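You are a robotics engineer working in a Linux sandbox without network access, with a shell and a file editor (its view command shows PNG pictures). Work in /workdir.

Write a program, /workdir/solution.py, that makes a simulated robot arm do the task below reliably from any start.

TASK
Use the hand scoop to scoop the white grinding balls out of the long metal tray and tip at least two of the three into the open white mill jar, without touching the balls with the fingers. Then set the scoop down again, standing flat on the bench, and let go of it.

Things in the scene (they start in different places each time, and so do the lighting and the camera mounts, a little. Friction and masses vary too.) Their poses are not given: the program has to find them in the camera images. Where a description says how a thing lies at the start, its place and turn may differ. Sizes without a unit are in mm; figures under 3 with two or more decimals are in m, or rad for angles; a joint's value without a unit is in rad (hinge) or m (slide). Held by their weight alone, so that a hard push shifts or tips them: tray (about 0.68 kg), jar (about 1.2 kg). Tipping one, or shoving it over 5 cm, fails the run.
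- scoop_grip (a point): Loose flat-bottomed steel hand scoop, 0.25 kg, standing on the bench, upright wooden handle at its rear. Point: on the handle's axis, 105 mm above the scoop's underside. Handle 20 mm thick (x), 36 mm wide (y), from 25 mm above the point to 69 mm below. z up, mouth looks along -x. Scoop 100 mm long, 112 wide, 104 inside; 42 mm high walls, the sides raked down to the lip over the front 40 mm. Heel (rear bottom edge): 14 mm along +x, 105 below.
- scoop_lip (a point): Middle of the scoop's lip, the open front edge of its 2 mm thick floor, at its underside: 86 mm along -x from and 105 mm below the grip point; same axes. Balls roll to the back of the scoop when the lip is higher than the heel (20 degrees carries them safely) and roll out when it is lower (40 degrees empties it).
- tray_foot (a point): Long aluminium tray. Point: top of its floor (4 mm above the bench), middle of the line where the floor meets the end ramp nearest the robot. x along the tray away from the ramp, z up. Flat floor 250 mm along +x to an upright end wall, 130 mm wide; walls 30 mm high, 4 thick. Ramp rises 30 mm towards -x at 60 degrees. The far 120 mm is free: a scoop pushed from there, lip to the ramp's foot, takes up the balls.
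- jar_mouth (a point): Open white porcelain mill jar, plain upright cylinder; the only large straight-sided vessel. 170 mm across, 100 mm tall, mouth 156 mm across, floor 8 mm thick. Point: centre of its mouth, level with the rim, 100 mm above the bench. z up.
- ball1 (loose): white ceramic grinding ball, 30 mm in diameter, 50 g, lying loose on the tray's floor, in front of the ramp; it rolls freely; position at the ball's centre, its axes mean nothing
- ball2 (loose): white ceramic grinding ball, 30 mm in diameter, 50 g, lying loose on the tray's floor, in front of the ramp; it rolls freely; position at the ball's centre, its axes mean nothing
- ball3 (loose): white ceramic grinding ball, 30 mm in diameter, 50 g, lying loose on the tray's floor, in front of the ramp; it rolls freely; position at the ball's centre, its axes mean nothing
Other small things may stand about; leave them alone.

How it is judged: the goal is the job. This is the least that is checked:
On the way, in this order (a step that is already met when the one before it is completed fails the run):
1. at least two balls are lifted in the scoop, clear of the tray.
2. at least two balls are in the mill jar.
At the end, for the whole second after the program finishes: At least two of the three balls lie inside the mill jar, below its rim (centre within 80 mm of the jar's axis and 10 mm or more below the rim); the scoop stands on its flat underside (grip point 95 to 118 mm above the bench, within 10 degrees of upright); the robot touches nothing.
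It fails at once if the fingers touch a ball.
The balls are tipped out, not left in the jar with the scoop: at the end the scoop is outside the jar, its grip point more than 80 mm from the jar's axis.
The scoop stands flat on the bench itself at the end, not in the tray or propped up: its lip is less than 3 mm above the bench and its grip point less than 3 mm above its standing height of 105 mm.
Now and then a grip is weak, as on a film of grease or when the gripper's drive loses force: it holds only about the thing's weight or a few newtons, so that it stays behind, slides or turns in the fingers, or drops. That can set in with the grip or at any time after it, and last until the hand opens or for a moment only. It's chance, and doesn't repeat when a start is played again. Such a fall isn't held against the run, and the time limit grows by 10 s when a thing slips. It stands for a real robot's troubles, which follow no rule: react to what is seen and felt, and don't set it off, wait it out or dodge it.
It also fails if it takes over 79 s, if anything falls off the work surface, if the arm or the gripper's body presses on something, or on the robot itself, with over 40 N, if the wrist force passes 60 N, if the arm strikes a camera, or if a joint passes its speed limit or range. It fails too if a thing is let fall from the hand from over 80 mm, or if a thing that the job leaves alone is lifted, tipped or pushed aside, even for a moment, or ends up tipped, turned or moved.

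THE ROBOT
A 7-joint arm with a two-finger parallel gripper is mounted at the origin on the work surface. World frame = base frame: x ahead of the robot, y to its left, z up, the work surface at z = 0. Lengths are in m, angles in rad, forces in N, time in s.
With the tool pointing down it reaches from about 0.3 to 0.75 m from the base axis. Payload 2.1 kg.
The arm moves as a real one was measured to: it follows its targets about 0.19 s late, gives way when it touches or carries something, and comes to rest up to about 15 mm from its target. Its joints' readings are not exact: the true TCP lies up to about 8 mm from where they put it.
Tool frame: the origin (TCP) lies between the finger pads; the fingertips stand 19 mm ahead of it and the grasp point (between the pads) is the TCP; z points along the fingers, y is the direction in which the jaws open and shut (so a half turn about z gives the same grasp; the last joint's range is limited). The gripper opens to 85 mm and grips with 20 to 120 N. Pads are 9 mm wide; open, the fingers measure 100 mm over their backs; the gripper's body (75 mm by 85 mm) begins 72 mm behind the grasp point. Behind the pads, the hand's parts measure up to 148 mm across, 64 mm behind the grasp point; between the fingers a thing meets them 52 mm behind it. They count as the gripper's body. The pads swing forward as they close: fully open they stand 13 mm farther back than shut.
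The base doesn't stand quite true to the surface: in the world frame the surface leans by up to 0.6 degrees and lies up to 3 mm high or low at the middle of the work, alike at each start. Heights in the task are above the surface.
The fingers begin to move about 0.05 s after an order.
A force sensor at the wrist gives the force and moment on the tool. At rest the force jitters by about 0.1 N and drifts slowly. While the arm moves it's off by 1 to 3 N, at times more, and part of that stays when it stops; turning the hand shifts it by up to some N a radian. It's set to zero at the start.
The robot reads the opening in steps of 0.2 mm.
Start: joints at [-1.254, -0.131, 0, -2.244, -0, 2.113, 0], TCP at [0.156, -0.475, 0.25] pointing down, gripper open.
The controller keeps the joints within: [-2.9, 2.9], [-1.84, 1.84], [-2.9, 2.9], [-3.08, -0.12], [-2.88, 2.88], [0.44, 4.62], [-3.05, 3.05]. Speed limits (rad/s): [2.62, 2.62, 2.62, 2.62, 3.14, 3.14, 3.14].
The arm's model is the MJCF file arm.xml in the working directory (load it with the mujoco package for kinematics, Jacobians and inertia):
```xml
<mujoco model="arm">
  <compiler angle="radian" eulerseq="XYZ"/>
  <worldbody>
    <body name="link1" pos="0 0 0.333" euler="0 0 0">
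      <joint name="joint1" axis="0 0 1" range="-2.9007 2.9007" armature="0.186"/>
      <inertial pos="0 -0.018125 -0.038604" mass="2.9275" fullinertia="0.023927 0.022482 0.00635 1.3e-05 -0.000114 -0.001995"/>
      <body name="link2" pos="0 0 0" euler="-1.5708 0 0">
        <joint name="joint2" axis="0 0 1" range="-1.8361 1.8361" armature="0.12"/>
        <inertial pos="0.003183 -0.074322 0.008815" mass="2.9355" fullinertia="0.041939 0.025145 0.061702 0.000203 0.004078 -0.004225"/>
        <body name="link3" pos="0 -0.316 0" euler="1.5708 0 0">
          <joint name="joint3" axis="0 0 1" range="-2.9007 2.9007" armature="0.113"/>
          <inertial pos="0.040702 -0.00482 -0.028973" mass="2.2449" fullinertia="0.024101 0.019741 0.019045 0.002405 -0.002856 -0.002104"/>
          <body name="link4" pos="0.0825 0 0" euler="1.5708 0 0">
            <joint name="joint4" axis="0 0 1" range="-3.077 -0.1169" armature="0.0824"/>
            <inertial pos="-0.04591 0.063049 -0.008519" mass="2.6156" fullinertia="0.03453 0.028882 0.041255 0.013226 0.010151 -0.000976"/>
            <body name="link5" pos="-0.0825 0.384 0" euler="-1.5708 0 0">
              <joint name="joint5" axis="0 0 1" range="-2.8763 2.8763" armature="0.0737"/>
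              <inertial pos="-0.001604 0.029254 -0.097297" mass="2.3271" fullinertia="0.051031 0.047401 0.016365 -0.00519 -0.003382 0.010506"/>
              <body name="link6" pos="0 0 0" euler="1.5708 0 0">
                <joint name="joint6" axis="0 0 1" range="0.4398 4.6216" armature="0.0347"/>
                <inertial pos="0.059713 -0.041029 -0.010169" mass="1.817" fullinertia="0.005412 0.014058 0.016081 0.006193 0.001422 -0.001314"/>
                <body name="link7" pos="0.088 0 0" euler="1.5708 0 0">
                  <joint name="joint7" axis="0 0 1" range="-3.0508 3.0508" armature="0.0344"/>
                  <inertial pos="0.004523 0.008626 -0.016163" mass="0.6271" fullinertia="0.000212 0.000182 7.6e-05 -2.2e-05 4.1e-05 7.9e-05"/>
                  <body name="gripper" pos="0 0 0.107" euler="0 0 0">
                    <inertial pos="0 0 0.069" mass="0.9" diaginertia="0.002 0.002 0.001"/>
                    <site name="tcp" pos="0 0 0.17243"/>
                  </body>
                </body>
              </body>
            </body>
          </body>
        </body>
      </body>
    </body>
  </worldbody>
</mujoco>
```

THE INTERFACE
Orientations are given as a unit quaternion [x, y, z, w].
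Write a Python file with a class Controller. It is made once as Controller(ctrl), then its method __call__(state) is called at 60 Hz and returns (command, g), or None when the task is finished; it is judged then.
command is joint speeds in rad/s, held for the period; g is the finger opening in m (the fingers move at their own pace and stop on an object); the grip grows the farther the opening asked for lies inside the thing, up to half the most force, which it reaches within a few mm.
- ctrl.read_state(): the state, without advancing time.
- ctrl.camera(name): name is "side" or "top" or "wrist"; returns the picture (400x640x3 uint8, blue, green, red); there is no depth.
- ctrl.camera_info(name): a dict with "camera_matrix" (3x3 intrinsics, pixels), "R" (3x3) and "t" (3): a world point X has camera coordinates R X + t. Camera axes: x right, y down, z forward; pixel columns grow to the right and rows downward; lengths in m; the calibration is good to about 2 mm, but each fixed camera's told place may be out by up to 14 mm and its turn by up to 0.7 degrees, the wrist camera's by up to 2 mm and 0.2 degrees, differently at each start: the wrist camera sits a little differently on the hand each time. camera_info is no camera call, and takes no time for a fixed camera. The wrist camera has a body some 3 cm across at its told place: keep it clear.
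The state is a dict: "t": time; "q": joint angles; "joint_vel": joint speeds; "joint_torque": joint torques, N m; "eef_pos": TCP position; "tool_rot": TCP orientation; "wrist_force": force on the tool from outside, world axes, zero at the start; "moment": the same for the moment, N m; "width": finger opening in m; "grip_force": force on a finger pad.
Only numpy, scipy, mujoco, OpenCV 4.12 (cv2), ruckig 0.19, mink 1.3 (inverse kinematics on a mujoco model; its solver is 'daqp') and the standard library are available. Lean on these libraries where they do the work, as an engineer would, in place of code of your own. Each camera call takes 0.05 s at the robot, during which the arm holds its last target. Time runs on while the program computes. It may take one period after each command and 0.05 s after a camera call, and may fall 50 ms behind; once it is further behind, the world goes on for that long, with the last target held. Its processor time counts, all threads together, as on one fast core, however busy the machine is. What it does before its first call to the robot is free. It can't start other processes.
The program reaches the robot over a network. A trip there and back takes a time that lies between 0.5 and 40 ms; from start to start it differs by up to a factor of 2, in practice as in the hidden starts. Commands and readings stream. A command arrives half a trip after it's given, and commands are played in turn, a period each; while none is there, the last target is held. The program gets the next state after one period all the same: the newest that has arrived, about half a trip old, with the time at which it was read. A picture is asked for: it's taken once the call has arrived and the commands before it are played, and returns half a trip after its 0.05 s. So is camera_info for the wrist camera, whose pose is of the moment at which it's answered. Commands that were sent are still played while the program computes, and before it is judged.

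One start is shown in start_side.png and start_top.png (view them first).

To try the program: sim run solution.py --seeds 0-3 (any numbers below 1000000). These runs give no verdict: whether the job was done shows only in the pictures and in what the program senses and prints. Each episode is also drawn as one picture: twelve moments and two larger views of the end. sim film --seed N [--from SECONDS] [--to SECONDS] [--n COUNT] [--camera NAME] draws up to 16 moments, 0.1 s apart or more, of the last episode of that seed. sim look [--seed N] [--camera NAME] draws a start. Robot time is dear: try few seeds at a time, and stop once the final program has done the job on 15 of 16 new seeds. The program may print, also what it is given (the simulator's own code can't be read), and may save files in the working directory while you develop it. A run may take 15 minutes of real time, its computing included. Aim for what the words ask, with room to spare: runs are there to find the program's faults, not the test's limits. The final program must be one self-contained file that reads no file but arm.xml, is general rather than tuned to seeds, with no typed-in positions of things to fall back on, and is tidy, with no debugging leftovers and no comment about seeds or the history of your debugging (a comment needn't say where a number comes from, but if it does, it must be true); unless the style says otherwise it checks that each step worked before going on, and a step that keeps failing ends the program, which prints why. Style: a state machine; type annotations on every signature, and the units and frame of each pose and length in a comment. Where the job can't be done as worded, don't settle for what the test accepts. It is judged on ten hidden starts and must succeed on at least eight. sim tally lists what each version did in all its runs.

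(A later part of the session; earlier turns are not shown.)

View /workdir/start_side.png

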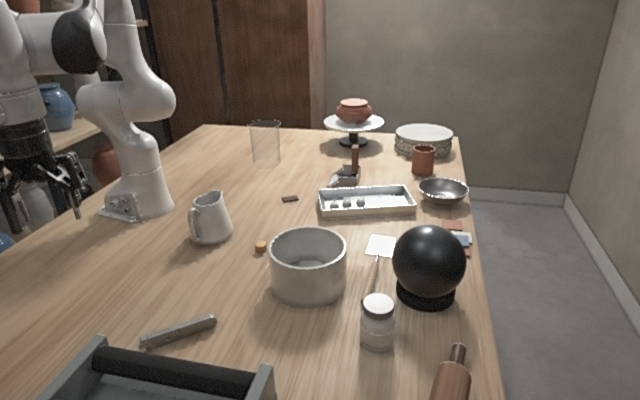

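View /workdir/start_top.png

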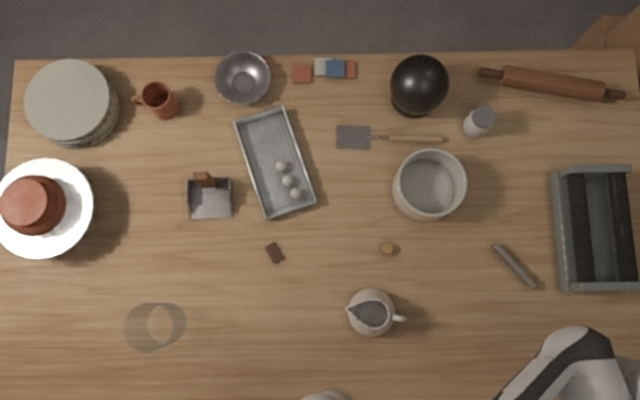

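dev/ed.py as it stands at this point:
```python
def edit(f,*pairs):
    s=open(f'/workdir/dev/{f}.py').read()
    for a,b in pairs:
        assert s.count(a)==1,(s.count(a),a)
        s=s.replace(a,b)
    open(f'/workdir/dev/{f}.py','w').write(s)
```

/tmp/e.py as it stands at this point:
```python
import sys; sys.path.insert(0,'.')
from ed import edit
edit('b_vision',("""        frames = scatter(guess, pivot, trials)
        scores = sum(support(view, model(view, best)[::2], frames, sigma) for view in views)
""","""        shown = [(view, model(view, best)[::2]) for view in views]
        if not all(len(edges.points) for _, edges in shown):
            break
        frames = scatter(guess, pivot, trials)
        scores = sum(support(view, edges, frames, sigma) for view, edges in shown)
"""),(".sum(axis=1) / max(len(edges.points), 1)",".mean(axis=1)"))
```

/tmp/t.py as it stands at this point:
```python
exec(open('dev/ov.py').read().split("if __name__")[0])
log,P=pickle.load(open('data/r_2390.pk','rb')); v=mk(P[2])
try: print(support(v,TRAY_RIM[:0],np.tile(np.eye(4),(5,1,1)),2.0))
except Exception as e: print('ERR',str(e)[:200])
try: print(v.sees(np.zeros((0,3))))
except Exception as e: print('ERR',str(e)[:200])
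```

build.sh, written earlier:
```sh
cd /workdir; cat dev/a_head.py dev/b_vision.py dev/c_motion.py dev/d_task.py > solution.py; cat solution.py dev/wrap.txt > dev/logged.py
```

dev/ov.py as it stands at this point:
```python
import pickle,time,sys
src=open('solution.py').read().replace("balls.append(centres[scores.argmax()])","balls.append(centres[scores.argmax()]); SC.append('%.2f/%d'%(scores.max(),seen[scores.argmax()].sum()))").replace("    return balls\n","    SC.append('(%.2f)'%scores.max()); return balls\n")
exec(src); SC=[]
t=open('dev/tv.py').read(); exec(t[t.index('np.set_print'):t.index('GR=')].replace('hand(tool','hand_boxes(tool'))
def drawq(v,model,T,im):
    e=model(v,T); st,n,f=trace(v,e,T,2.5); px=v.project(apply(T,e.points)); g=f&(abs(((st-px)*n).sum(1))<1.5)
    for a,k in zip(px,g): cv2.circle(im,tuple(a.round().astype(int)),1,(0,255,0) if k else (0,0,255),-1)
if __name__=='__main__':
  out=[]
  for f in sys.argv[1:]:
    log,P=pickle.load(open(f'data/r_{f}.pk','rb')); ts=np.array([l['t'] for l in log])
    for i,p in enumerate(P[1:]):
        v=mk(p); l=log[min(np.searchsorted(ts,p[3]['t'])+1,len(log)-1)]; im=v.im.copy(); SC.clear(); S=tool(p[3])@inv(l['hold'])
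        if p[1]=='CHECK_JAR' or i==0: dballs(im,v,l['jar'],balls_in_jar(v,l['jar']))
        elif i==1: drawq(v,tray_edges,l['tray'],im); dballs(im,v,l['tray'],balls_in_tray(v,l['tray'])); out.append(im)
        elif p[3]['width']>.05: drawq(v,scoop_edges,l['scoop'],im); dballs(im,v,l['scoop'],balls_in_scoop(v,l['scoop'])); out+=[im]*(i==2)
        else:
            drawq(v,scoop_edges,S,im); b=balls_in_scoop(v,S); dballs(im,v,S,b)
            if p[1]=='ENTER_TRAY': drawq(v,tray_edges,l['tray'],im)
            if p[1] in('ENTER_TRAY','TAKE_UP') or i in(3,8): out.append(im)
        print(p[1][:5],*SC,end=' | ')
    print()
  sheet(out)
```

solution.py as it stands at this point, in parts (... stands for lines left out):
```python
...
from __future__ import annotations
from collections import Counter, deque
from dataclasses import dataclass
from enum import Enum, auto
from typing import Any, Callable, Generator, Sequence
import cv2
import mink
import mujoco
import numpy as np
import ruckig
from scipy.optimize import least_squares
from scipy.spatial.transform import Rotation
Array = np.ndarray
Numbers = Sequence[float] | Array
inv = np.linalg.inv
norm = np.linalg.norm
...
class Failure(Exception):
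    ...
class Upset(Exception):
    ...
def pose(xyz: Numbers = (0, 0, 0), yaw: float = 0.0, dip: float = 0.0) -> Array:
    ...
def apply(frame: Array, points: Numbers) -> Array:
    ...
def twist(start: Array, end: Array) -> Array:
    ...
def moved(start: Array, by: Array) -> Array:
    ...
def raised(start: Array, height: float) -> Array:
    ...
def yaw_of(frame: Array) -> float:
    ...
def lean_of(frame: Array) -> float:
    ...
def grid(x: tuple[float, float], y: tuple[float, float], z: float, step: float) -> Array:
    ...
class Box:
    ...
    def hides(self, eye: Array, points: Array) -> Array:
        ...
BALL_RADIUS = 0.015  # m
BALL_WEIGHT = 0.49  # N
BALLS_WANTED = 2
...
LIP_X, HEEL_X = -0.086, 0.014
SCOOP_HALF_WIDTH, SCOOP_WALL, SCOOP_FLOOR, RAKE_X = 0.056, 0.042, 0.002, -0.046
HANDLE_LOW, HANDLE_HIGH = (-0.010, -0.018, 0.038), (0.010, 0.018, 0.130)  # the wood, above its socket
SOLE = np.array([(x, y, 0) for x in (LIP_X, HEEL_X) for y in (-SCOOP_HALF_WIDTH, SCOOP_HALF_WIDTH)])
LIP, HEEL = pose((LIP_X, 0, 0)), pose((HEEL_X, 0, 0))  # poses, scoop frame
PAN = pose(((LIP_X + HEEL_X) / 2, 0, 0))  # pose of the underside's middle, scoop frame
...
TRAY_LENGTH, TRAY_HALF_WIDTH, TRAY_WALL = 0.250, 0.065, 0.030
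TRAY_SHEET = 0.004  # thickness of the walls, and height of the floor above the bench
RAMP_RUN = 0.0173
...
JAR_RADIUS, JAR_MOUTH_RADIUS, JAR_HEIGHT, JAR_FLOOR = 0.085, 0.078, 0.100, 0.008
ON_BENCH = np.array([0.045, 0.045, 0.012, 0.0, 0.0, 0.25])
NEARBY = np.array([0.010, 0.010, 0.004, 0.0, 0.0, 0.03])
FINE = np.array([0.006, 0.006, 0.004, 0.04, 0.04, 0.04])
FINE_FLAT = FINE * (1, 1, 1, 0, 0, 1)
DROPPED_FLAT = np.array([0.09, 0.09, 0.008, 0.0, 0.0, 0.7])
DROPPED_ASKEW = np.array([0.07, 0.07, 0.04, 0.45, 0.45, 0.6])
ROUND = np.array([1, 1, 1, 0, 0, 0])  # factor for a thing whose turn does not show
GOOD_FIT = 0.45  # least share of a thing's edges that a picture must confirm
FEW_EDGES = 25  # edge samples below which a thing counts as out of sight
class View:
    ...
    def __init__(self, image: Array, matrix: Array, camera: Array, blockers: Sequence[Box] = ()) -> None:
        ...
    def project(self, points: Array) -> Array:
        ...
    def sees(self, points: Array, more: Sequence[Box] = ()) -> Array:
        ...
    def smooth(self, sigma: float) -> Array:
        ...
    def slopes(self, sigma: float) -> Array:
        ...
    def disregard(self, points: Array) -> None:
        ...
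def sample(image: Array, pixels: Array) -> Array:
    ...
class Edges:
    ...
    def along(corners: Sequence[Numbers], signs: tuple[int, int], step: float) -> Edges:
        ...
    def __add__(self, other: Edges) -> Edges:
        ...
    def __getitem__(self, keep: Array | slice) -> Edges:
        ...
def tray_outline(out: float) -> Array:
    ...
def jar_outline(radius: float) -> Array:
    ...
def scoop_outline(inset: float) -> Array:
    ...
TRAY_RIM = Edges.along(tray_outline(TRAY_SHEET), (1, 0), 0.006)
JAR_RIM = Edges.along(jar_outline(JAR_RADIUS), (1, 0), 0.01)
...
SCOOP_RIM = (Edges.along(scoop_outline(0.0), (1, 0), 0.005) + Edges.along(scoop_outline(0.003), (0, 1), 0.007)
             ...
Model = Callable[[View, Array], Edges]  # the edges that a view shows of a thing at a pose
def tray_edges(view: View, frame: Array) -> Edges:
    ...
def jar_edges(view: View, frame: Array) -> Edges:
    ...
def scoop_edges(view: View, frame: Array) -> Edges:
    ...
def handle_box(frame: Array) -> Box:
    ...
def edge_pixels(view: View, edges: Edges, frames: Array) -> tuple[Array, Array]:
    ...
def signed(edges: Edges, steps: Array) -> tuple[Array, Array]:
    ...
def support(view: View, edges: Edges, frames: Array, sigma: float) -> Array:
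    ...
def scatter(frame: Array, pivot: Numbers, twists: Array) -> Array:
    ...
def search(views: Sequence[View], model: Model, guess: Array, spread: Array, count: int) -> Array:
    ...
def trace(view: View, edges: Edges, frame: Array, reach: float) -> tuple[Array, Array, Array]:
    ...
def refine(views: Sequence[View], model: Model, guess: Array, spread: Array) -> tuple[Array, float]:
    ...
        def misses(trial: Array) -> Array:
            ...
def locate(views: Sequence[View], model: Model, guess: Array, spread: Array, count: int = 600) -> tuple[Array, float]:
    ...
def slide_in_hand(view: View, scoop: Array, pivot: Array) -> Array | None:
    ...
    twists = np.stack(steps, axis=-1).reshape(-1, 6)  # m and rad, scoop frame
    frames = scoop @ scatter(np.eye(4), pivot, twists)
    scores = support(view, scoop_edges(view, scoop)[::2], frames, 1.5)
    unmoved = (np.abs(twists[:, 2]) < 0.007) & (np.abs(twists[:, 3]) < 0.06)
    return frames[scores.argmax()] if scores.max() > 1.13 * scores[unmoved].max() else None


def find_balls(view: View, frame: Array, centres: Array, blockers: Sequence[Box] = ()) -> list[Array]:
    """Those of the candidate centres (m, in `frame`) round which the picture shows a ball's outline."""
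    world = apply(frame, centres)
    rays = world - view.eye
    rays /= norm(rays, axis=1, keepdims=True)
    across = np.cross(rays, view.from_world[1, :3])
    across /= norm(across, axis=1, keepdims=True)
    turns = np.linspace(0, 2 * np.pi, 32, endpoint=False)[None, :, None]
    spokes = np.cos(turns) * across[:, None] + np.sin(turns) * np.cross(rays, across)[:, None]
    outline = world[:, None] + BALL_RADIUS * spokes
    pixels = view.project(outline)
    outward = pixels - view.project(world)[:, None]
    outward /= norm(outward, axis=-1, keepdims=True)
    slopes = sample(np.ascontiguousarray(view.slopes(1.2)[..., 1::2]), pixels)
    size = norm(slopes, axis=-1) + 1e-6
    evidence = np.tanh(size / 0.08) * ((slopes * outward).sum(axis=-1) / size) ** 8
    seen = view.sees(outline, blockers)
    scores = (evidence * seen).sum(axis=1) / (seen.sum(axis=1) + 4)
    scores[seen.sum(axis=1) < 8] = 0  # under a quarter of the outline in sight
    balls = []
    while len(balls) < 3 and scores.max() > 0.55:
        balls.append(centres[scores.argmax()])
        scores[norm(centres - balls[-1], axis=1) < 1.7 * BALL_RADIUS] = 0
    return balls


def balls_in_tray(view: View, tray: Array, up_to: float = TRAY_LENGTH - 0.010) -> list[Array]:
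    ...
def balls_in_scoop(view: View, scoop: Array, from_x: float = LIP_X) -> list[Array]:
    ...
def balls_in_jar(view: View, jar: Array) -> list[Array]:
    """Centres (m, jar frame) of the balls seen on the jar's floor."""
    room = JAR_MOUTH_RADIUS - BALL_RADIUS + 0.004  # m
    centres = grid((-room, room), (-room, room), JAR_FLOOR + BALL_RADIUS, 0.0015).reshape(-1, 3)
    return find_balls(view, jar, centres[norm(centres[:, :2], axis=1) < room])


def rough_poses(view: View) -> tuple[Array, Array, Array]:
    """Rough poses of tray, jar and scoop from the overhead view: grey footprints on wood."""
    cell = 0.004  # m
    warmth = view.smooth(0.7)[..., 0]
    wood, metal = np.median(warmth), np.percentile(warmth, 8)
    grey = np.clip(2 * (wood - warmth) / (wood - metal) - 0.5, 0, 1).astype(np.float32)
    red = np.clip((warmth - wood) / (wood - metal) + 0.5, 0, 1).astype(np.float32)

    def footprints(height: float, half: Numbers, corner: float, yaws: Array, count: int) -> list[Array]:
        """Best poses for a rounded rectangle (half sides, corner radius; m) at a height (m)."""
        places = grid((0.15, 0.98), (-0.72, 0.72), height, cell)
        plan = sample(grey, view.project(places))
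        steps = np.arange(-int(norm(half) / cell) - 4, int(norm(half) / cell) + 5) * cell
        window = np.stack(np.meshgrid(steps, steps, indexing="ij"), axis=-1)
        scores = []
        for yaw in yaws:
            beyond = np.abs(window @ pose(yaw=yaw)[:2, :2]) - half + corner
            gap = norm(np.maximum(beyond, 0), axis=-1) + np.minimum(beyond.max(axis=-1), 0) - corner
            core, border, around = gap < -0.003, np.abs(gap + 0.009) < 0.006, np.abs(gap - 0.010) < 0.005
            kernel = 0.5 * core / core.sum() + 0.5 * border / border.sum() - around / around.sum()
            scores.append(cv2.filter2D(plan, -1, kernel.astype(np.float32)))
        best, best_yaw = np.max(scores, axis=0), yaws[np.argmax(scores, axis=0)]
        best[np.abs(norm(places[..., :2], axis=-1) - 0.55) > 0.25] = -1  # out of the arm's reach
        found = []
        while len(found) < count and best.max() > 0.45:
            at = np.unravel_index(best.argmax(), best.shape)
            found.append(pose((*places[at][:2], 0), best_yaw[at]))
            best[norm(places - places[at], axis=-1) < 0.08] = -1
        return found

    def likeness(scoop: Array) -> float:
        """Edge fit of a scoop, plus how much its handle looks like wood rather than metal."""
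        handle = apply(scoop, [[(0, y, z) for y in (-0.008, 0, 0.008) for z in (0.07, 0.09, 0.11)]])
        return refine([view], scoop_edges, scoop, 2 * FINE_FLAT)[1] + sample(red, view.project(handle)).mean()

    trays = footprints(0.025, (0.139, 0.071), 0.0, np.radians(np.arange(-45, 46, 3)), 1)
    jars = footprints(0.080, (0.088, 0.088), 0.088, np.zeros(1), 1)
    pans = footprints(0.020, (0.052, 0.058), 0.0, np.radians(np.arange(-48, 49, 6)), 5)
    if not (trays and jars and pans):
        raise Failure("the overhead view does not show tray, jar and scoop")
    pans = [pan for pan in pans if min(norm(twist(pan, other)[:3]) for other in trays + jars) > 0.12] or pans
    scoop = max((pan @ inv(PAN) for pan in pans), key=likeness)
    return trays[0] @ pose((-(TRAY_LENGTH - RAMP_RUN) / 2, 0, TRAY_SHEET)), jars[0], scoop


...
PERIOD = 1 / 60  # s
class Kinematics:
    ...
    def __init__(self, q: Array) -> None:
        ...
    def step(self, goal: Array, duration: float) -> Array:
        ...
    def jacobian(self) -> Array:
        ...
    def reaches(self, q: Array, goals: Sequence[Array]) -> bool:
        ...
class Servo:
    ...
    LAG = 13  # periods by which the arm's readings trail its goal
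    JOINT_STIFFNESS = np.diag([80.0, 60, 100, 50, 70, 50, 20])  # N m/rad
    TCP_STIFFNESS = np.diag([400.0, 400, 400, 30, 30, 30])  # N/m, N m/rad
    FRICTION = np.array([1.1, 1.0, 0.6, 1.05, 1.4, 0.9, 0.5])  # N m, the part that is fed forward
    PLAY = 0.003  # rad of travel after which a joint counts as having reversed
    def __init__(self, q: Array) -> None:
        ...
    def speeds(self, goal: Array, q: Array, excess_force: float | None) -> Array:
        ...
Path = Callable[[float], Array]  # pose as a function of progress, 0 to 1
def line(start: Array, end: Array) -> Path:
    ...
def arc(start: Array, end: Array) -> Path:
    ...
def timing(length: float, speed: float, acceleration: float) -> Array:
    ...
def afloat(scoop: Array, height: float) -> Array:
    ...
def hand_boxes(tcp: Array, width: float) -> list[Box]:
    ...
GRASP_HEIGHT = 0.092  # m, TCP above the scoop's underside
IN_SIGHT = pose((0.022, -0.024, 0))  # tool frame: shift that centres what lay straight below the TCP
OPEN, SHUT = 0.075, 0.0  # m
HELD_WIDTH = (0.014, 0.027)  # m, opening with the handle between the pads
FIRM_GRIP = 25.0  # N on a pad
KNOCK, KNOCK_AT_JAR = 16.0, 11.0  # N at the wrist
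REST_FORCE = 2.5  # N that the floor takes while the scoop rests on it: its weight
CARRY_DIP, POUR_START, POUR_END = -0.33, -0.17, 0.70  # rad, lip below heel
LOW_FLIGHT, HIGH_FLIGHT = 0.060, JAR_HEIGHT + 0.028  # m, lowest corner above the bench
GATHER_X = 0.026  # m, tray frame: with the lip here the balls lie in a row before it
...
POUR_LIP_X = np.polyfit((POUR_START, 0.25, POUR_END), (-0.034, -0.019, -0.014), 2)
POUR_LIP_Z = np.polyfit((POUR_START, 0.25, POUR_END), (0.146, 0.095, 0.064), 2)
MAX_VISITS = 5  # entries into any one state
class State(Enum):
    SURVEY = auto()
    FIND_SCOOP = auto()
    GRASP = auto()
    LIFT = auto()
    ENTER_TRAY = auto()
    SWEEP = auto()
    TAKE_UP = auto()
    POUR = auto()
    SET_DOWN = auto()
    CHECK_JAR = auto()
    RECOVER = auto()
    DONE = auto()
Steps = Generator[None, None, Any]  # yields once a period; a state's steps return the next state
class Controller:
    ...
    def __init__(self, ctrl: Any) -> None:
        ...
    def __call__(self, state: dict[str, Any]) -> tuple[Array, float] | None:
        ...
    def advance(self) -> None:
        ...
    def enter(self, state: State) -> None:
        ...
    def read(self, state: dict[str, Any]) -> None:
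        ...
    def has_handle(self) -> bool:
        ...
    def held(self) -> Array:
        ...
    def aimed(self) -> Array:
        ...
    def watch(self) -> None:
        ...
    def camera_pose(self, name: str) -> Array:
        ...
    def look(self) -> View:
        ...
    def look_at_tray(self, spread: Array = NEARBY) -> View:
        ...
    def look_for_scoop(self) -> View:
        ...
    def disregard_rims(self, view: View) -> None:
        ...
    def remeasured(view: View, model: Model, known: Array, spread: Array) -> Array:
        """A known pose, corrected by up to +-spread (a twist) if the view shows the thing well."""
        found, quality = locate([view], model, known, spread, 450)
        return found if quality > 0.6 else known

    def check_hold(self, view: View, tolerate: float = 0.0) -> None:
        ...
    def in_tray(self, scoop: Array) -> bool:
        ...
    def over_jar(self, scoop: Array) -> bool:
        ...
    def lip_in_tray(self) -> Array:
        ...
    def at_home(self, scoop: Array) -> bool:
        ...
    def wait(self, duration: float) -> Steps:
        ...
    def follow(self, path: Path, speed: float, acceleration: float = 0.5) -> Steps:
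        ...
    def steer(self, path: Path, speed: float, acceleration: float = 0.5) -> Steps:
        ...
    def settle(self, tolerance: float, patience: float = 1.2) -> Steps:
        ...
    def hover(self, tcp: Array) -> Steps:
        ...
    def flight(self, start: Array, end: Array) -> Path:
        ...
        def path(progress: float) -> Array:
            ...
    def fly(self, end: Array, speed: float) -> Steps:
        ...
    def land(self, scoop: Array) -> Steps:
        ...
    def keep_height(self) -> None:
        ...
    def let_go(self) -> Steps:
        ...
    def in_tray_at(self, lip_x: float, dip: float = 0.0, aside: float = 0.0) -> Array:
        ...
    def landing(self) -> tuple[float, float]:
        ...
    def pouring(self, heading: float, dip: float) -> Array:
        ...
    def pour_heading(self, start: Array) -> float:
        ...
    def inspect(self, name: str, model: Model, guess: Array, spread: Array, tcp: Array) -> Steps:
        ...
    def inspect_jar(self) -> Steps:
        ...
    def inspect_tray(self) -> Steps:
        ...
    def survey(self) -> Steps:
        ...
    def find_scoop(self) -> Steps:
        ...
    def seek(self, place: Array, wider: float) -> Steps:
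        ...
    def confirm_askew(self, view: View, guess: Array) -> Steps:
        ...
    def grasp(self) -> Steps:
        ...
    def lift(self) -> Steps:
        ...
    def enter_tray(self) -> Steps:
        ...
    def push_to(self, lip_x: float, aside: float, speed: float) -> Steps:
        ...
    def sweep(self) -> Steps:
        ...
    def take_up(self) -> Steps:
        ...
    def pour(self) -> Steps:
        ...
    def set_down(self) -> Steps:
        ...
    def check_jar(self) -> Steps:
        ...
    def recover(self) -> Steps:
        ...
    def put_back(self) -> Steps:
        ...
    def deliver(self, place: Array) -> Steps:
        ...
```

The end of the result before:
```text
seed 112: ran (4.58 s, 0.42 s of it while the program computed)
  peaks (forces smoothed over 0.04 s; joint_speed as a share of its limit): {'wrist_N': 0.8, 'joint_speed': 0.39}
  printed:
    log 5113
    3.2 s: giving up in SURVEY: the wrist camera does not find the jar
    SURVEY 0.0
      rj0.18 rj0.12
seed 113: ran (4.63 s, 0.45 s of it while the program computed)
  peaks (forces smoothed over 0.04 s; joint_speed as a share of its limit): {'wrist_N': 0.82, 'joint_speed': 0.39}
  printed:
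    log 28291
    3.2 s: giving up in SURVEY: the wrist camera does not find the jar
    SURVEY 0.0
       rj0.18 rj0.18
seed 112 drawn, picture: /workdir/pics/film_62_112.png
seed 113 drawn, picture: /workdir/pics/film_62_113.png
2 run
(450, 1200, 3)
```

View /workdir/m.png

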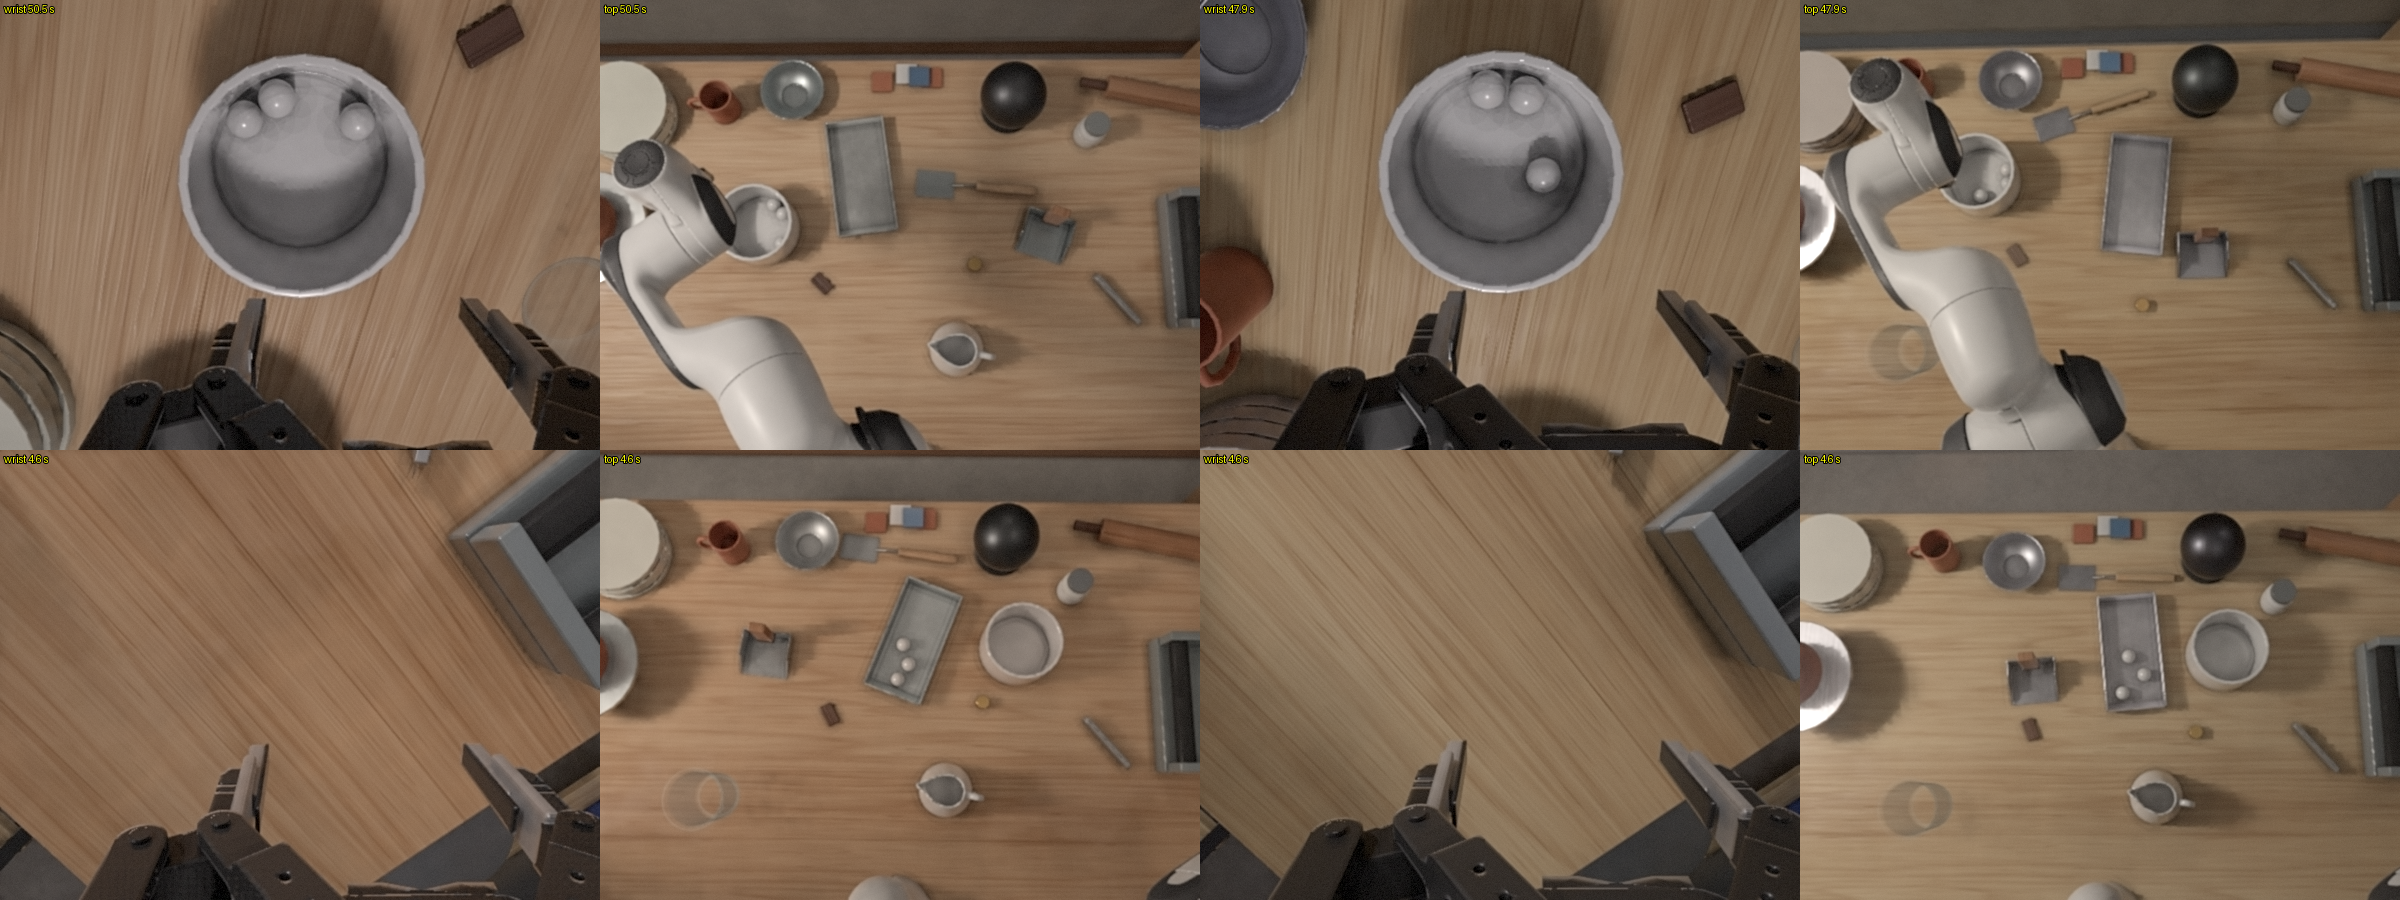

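```bash
cd /workdir; ls data | head -80; ls dev; cat > dev/rj.py <<'E'
exec(open('dev/ov.py').read().split("if __name__")[0])
out=[]
for f in ('5113','28291'):
    log,P=pickle.load(open(f'data/r_{f}.pk','rb')); p=P[0]; d=p[2]
    v=View(d['image'],np.array(d['K']),inv(np.block([[d['R'],d['t'].reshape(3,1)],[0,0,0,1]])))
    T,J,S=rough_poses(v); im=d['image'].copy(); print(J[:3,3])
    drawq(v,tray_edges,T,im); drawq(v,jar_edges,J,im); drawq(v,scoop_edges,S,im); out.append(im)
    w=v.smooth(.7)[...,0]; wood, metal = np.median(w), np.percentile(w, 8)
    out.append(cv2.cvtColor((255*np.clip(2*(wood-w)/(wood-metal)-.5,0,1)).astype(np.uint8),cv2.COLOR_GRAY2BGR))
cv2.imwrite('m.png',np.vstack([np.hstack(out[:2]),np.hstack(out[2:])]))
E
python dev/rj.py
```

View /workdir/m.png

```text
p0_side.png
p0_top.png
p0_wrist.png
p1_284552.pk
p1_364571.pk
p2_284552.pk
p2_364571.pk
r_12254.pk
r_1529.pk
r_1530.pk
r_15388.pk
r_15544.pk
r_16342.pk
r_16635.pk
r_22073.pk
r_22825.pk
r_2390.pk
r_25938.pk
r_26794.pk
r_28291.pk
r_2866.pk
r_34387.pk
r_3468.pk
r_4974.pk
r_5113.pk
r_9006.pk
top_0.png
top_1.png
top_10.png
top_11.png
top_12.png
top_13.png
top_14.png
top_15.png
top_16.png
top_17.png
top_18.png
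top_19.png
top_2.png
top_20.png
top_21.png
top_22.png
top_23.png
top_24.png
top_25.png
top_26.png
top_27.png
top_28.png
top_29.png
top_3.png
top_30.png
top_31.png
top_32.png
top_33.png
top_34.png
top_35.png
top_36.png
top_37.png
top_38.png
top_39.png
top_4.png
top_40.png
top_41.png
top_42.png
top_43.png
top_44.png
top_45.png
top_46.png
top_47.png
top_5.png
top_6.png
top_7.png
top_8.png
top_9.png
a_head.py
b_vision.py
base.txt
build.sh
c_motion.py
cal.py
clut.py
d_task.py
dist.py
ed.py
fal.py
fault.sh
fault.txt
faulty.py
fit0.py
fp.py
ident.py
lat.py
lat2.py
logged.py
ov.py
plant.py
probe0.py
probe1.py
probe2.py
proto.txt
reach.py
reach2.py
show.py
slid.py
slid2.py
sw.py
sw2.py
top.py
tr.py
tune.py
tv.py
vis0.py
wrap.txt
[ 0.1 -0.6  0. ]
[ 0.1 -0.6  0. ]
```

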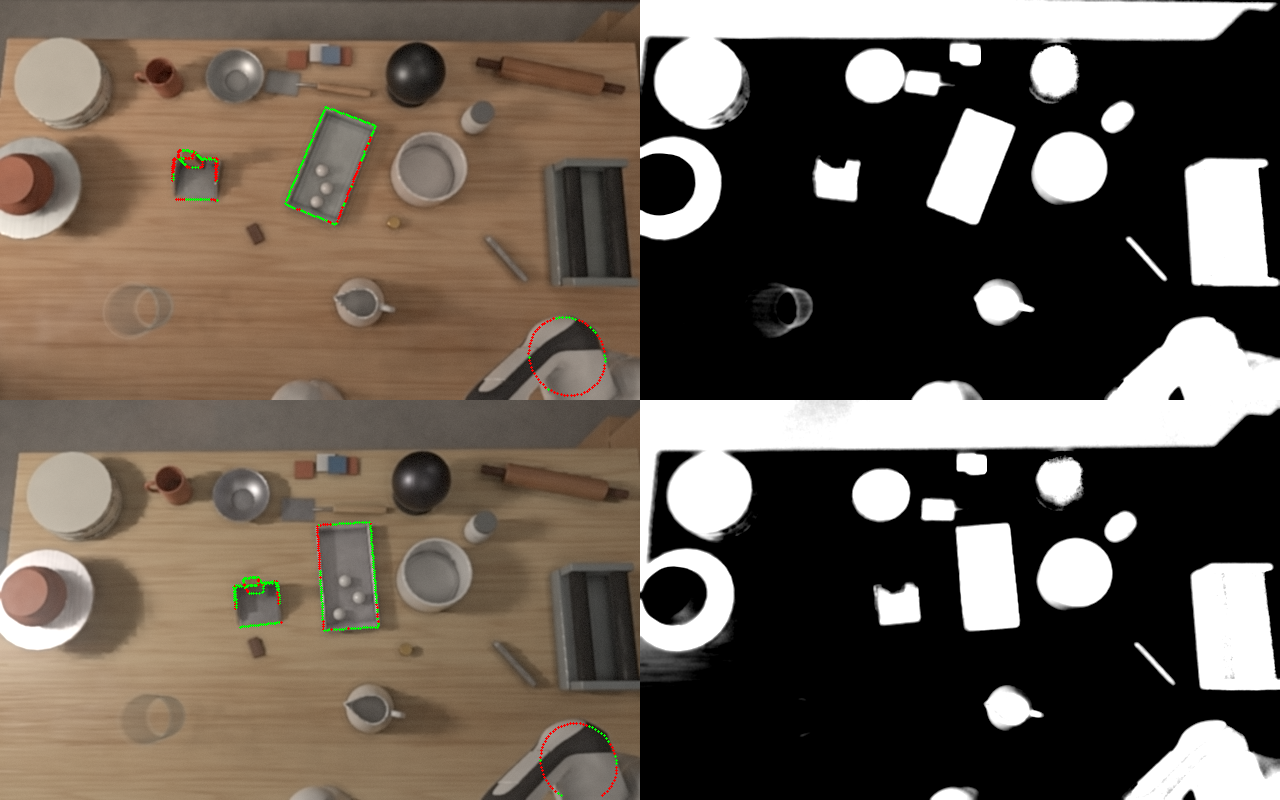

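```bash
cd /workdir; cat dev/top.py; sim look --seed 200 --camera top; python -c "
import cv2; print(cv2.imread('data/top_3.png').shape)"
```

```text
exec(open('dev/ov.py').read().split("if __name__")[0])
import glob
def f(before,after,scoop):
    c=before.project(apply(scoop,[(x,y,.13) for x in (-.007,.007) for y in (-.021,.016) if 1]) if apply(inv(scoop),before.eye)[1]<0 else apply(scoop,[(x,y,.13) for x in (-.007,.007) for y in (.021,-.016)]))
    u0,u1=np.sort(c[:,0])[1:3].astype(int); v0,v1=int(c[:,1].min()),int(min(c[:,1].max(),385))
    a,b=(np.ascontiguousarray(v.slopes(1.2)[...,3]) for v in (before,after)); a,b=np.tanh(a/.1),np.tanh(b/.1)
    r=cv2.matchTemplate(b[v0-60:v1+10,u0-6:u1+6],a[v0:v1,u0:u1],cv2.TM_CCOEFF_NORMED); k=r.max(1); o=k.copy(); o[54:67]=-1
    return '%d %.2f/%.2f'%(k.argmax()-60,k[54:67].max(),o.max())
for fn in sorted(glob.glob('data/r_*.pk')):
    log,P=pickle.load(open(fn,'rb')); ts=np.array([l['t'] for l in log]); print(fn[7:-3],end=' ')
    for p in P:
        if p[3]['width']>.03: continue
        v=mk(p); l=log[min(np.searchsorted(ts,p[3]['t'])+1,len(log)-1)]
        if p[1]=='GRASP': ref=v; S=tool(p[3])@inv(l['hold']); continue
        print(p[1][:2],f(ref,v,S),end=' | ')
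    print()
picture: /workdir/pics/look_49.png
(400, 640, 3)
```

```bash
cd /workdir; for s in $(seq 200 271); do p=$(sim look --seed $s --camera top | sed 's/picture: //'); cp $p data/top_$s.png; done; ls data/top_*.png | wc -l
cd dev; cat > /tmp/e.py <<'E'
import sys; sys.path.insert(0,'.')
from ed import edit
edit('b_vision',
("    grey = np.clip(2 * (wood - warmth) / (wood - metal) - 0.5, 0, 1).astype(np.float32)\n","    bare = np.clip(2 * (warmth - wood) / (wood - metal) + 1.5, 0, 1).astype(np.float32)\n"),
("plan = sample(grey, view.project(places))","plan = sample(bare, view.project(places))  # what is out of sight does not count as bare bench"),
("kernel = 0.5 * core / core.sum() + 0.5 * border / border.sum() - around / around.sum()","kernel = around / around.sum() - 0.5 * core / core.sum() - 0.5 * border / border.sum()"),
("kernel.astype(np.float32)))","kernel.astype(np.float32), borderType=cv2.BORDER_CONSTANT))"),
)
E
python /tmp/e.py; cd ..; sh dev/build.sh
cat > dev/rj.py <<'E'
import pickle,glob,sys
src=open('solution.py').read()
src=src.replace("        found = []\n","        found = []; SC.append([]); n=count; count=max(count,3)\n").replace("            found.append(pose((*places[at][:2], 0), best_yaw[at]))\n","            found.append(pose((*places[at][:2], 0), best_yaw[at])); SC[-1].append(best.max())\n").replace("        return found\n\n    def likeness","        return found[:n]\n\n    def likeness").replace("    scoop = max((pan","    SC.append(sorted((likeness(p@inv(PAN)) for p in pans),reverse=True))\n    scoop = max((pan")
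exec(src); SC=[]
def cam(d): return np.array(d['K']),inv(np.block([[d['R'],d['t'].reshape(3,1)],[0,0,0,1]]))
items=[]
for fn in sorted(glob.glob('data/r_*.pk')):
    d=pickle.load(open(fn,'rb'))[1][0][2]; items.append((fn[5:-3],d['image'],*cam(d)))
K=items[0][2]; C=np.eye(4); C[:3,3]=np.mean([i[3][:3,3] for i in items],0); C[:3,:3]=Rotation.from_matrix([i[3][:3,:3] for i in items]).mean().as_matrix()
for fn in sorted(glob.glob('data/top_*.png')): items.append((fn[5:-4],cv2.imread(fn),K,C))
out=[];M=[]
for n,im,K,C in items:
    SC.clear(); v=View(im,K,C); T,J,S=rough_poses(v); im=im.copy()
    for F,o,c in((T,tray_outline(.004),(0,255,0)),(J,jar_outline(.085),(0,0,255)),(S,scoop_outline(0),(255,0,0))): cv2.polylines(im,[v.project(apply(F,o)).round().astype(np.int32)],False,c,3)
    cv2.putText(im,n,(10,380),0,1.2,(0,255,255),2); out.append(cv2.resize(im[20:],(200,119),interpolation=cv2.INTER_AREA))
    m=[(s+[.45])[:2] for s in (SC[0],SC[1],SC[3])]; M.append(np.r_[np.ravel(m),J[:2,3],T[:2,3],yaw_of(T),S[:2,3],yaw_of(S)])
    if min(a-b for a,b in m)<.15: print(n,np.round(m,2).tolist())
M=np.array(M); np.set_printoptions(precision=2,suppress=True,linewidth=200); print(M.min(0));print(M.max(0)); print((M[:,0:6:2]-M[:,1:6:2]).min(0))
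while len(out)%10: out.append(out[0]*0)
cv2.imwrite('m.png',np.vstack([np.hstack(out[i:i+10]) for i in range(0,len(out),10)]))
E
python dev/rj.py
```

View /workdir/m.png

```text
120
[ 0.88  0.49  0.76  0.46  1.1   0.2   0.38 -0.43  0.4  -0.13 -0.42  0.41 -0.42 -0.73]
[1.   0.69 0.99 0.59 1.93 0.76 0.69 0.42 0.59 0.15 0.37 0.71 0.41 0.63]
[0.24 0.24 0.81]
```

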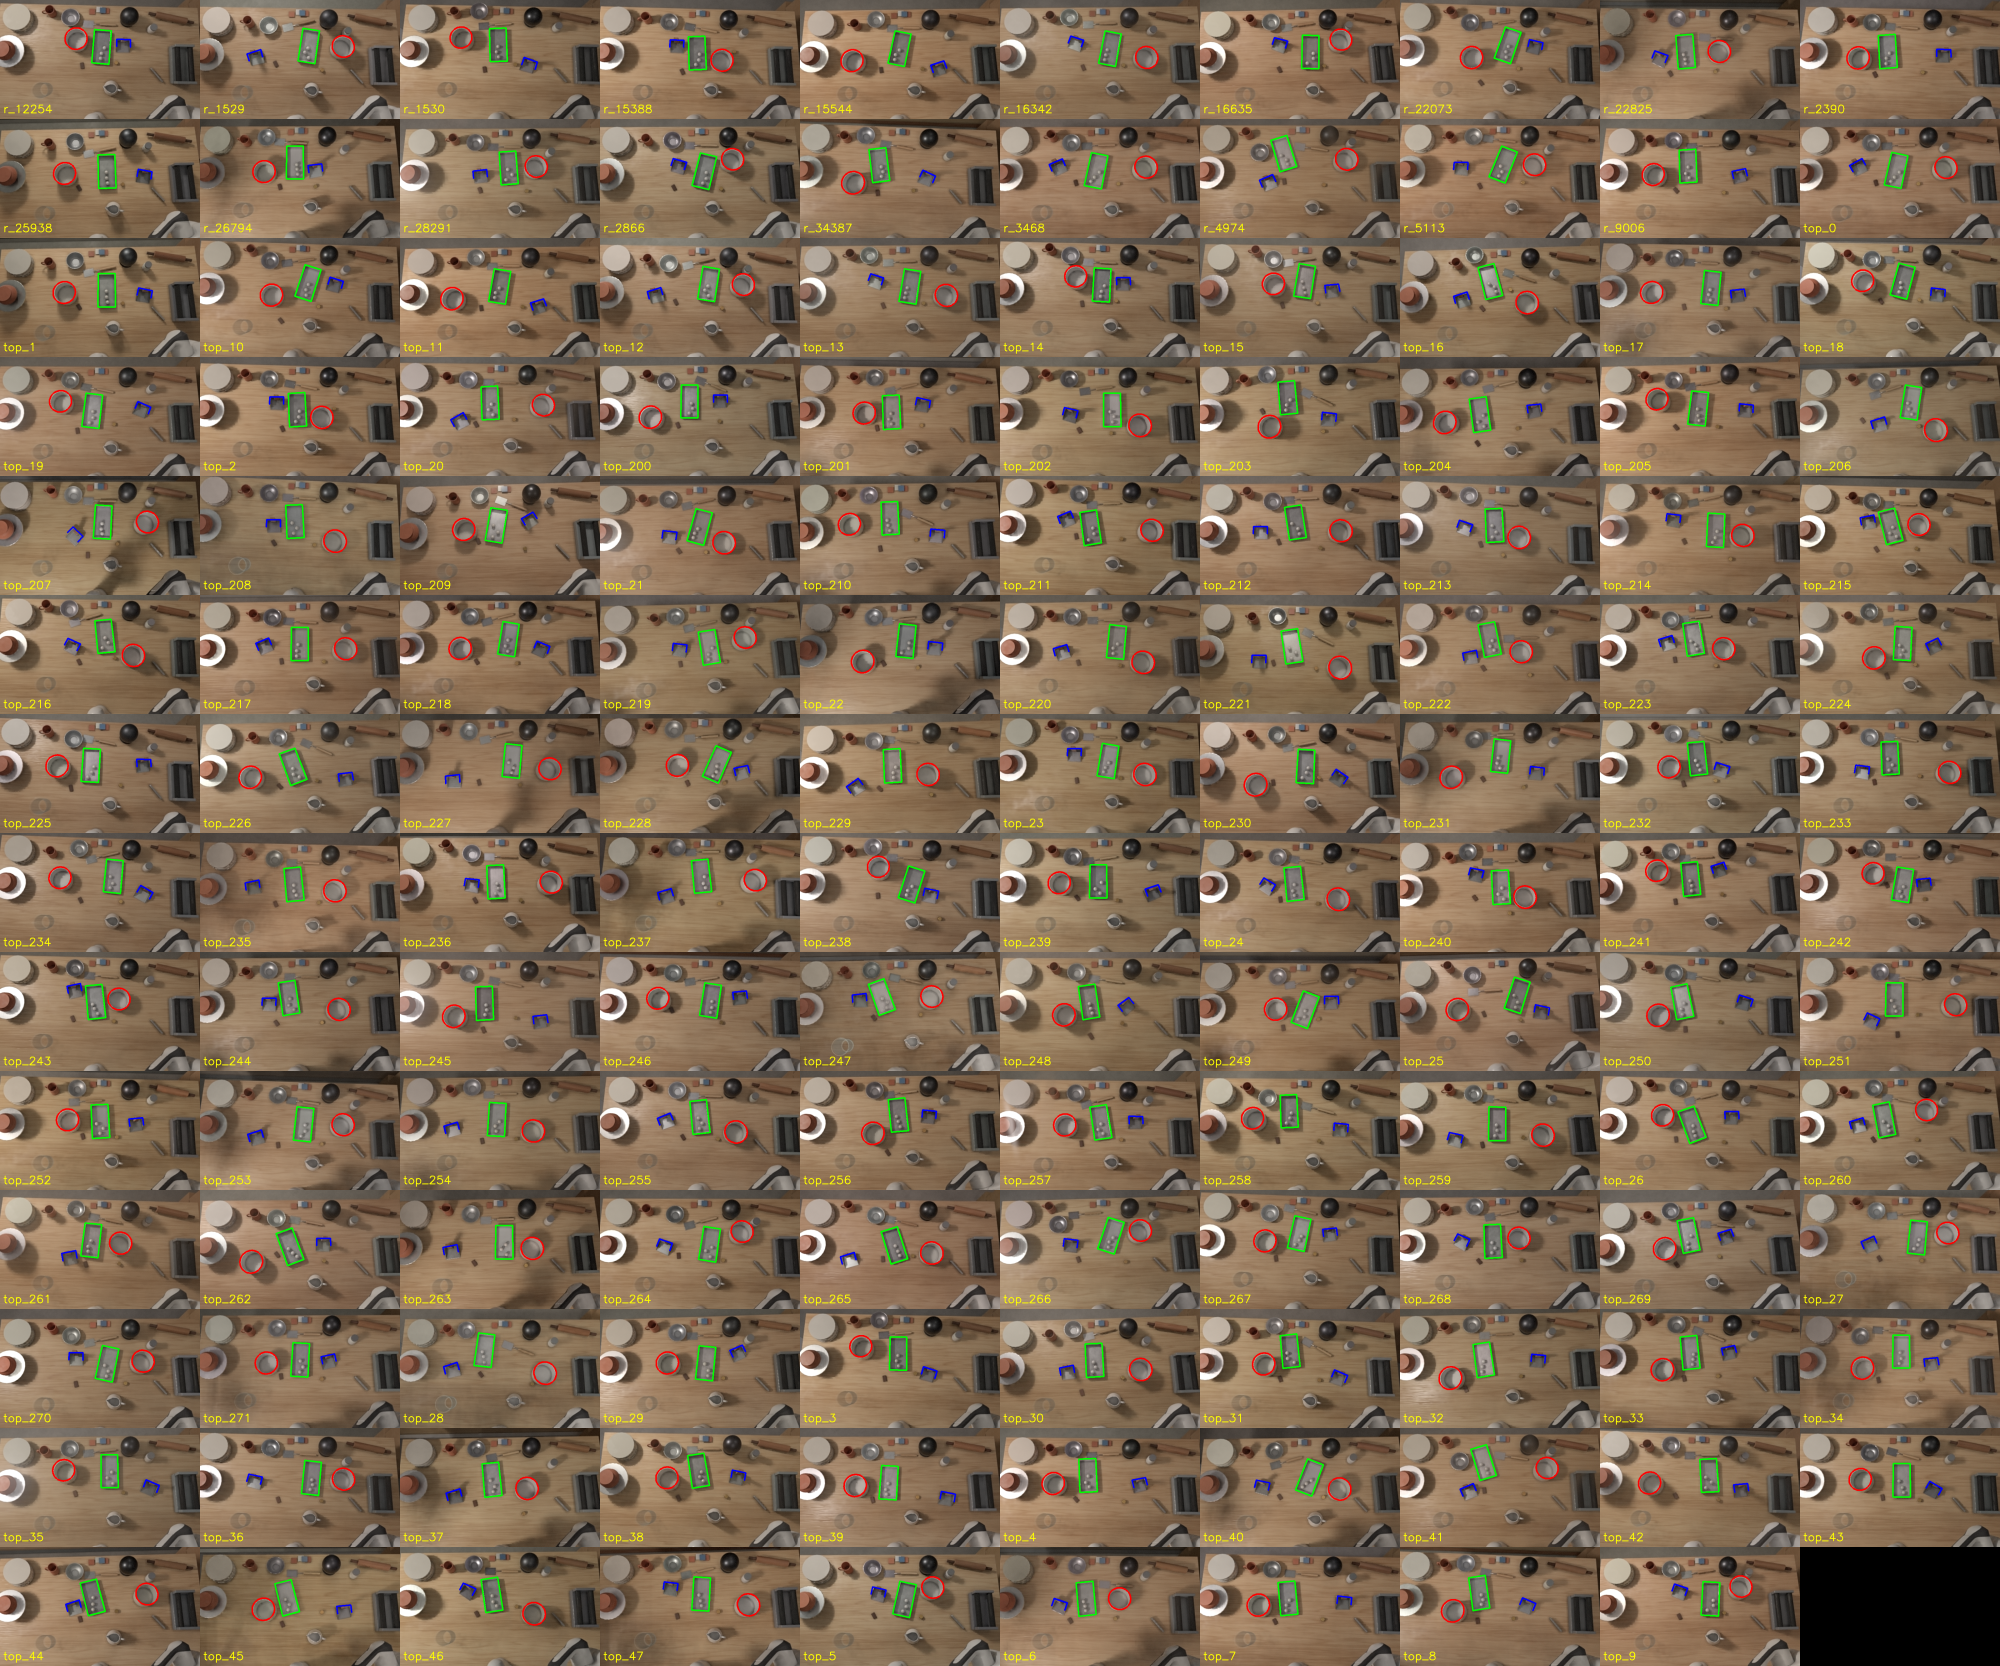

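```bash
cd /workdir; cat > /tmp/t.py <<'E'
exec(open('dev/ov.py').read().split("if __name__")[0].replace("scores.max() > 0.55","scores.max() > 0.2").replace("exec(src)","exec(src.replace('len(balls) < 3 and scores.max() > 0.55','len(balls) < 4'))"))
import glob
for fn in sorted(glob.glob('data/r_*.pk')):
    log,P=pickle.load(open(fn,'rb')); ts=np.array([l['t'] for l in log])
    if len(P)<5: continue
    print(fn[7:-3],end=' ')
    for p in [P[1]]+[p for p in P if p[1]=='CHECK_JAR'][:1]:
        v=mk(p); l=log[min(np.searchsorted(ts,p[3]['t'])+1,len(log)-1)]; SC.clear(); balls_in_jar(v,l['jar']); print(*SC[:4],end=' | ')
    print()
E
python /tmp/t.py
cd dev; cat > /tmp/e.py <<'E'
import sys; sys.path.insert(0,'.')
from ed import edit
edit('b_vision',
("    scoop = max((pan @ inv(PAN) for pan in pans), key=likeness)\n",
"""    # A pan's footprint is nearly square, so it may be a quarter turn out.
    pans = [pan @ pose(yaw=turn) for pan in pans for turn in (-np.pi / 2, 0, np.pi / 2) if abs(yaw_of(pan) + turn) < 1.1]
    scoop = max((pan @ inv(PAN) for pan in pans), key=likeness)
"""))
E
python /tmp/e.py; cd ..; sh dev/build.sh; python dev/rj.py; python - <<'E'
import cv2,numpy as np
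m=cv2.imread('m.png'); 
cv2.imwrite('m.png',np.vstack([np.hstack([cv2.imread(f'data/top_{s}.png')[60:280,120:520] for s in (207,229,248)]),np.hstack([cv2.resize(m[119*r:119*r+119,200*c:200*c+200],(400,238)) for r,c in((4,0),(6,4),(8,5))])]))
E
```

View /workdir/m.png

```text
12254 0.27/32 0.24/32 0.24/32 0.24/32 | 0.80/32 0.78/32 0.68/32 0.28/32 | 
1529 0.24/32 0.23/32 0.23/32 0.22/32 | 0.79/32 0.72/32 0.67/32 0.30/32 | 
1530 0.31/32 0.27/32 0.26/32 0.26/32 | 0.75/32 0.71/32 0.69/32 0.31/32 | 
15388 0.29/32 0.25/32 0.25/32 0.24/32 | 0.77/32 0.74/32 0.70/32 0.34/32 | 
15544 0.29/32 0.28/32 0.26/32 0.26/32 | 0.68/32 0.68/32 0.64/32 0.31/32 | 
16342 0.27/32 0.27/32 0.25/32 0.23/32 | 0.75/32 0.71/32 0.68/32 0.33/32 | 
16635 0.26/32 0.24/32 0.22/32 0.22/32 | 
22073 0.30/32 0.26/32 0.25/32 0.25/32 | 0.73/32 0.72/32 0.70/32 0.32/32 | 
22825 0.26/32 0.25/32 0.25/32 0.25/32 | 0.76/32 0.72/32 0.68/32 0.38/32 | 
2390 0.34/32 0.27/32 0.26/32 0.25/32 | 0.76/32 0.72/32 0.69/32 0.36/32 | 
25938 0.29/32 0.28/32 0.28/32 0.25/32 | 0.83/32 0.75/32 0.73/32 0.32/32 | 
26794 0.29/32 0.28/32 0.27/32 0.26/32 | 0.73/32 0.67/32 0.63/32 0.32/32 | 
2866 0.29/32 0.29/32 0.28/32 0.24/32 | 0.73/32 0.72/32 0.65/32 0.34/32 | 
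34387 0.29/32 0.29/32 0.28/32 0.23/32 | 0.81/32 0.77/32 0.75/32 0.30/32 | 
3468 0.25/32 0.23/32 0.23/32 0.22/32 | 0.81/32 0.73/32 0.69/32 0.34/32 | 
4974 0.29/32 0.27/32 0.27/32 0.23/32 | 0.81/32 0.70/32 0.70/32 0.37/32 | 
9006 0.33/32 0.29/32 0.24/32 0.23/32 | 0.75/32 0.68/32 0.62/32 0.36/32 | 
[ 0.88  0.49  0.76  0.46  1.1   0.2   0.38 -0.43  0.4  -0.13 -0.42  0.41 -0.42 -0.73]
[1.   0.69 0.99 0.59 1.93 0.99 0.69 0.42 0.59 0.15 0.37 0.71 0.41 0.63]
[0.24 0.24 0.55]
```

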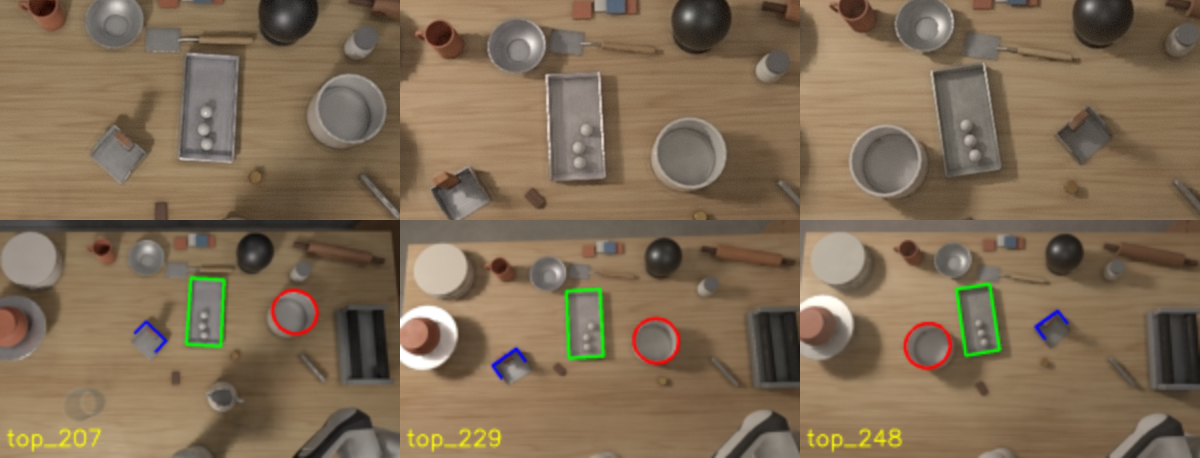

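```bash
cd /workdir/dev; cat > /tmp/e.py <<'E'
import sys; sys.path.insert(0,'.')
from ed import edit
edit('b_vision',
("centres: Array, blockers: Sequence[Box] = ()) -> list[Array]:\n    \"\"\"Those of the candidate centres (m, in `frame`) round which the picture shows a ball's outline.\"\"\"",
 "centres: Array, blockers: Sequence[Box] = (), least: float = 0.55) -> list[Array]:\n    \"\"\"Those of the candidate centres (m, in `frame`) that show over the share `least` of a ball's outline.\"\"\""),
("scores.max() > 0.55","scores.max() > least"),
("axis=1) < room])","axis=1) < room], least=0.48)  # white on white"))
E
python /tmp/e.py; cd ..; sh dev/build.sh; python -m py_compile solution.py; awk 'length>125' solution.py; sim run solution.py --seeds 112,207,248 2>&1 | tail -30
```

```text
seed 112: ran (49.62 s, 2.29 s of it while the program computed)
  peaks (forces smoothed over 0.04 s; joint_speed as a share of its limit): {'wrist_N': 4.45, 'joint_speed': 0.42}
  printed:
    27.2 s: balls in the scoop: 2 before lifting, 2 in sight, 3.8 by weight
    48.1 s: 3 balls in the jar
seed 207: ran (47.04 s, 2.26 s of it while the program computed)
  peaks (forces smoothed over 0.04 s; joint_speed as a share of its limit): {'wrist_N': 4.32, 'joint_speed': 0.51}
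  printed:
    25.4 s: balls in the scoop: 3 before lifting, 1 in sight, 3.8 by weight
    45.5 s: 3 balls in the jar
seed 248: ran (49.33 s, 2.41 s of it while the program computed)
  peaks (forces smoothed over 0.04 s; joint_speed as a share of its limit): {'wrist_N': 4.64, 'joint_speed': 0.5}
  printed:
    27.6 s: balls in the scoop: 3 before lifting, 1 in sight, 3.0 by weight
    47.8 s: 3 balls in the jar
seed 112 drawn, picture: /workdir/pics/film_65_112.png
seed 207 drawn, picture: /workdir/pics/film_65_207.png
seed 248 drawn, picture: /workdir/pics/film_65_248.png
3 run
```

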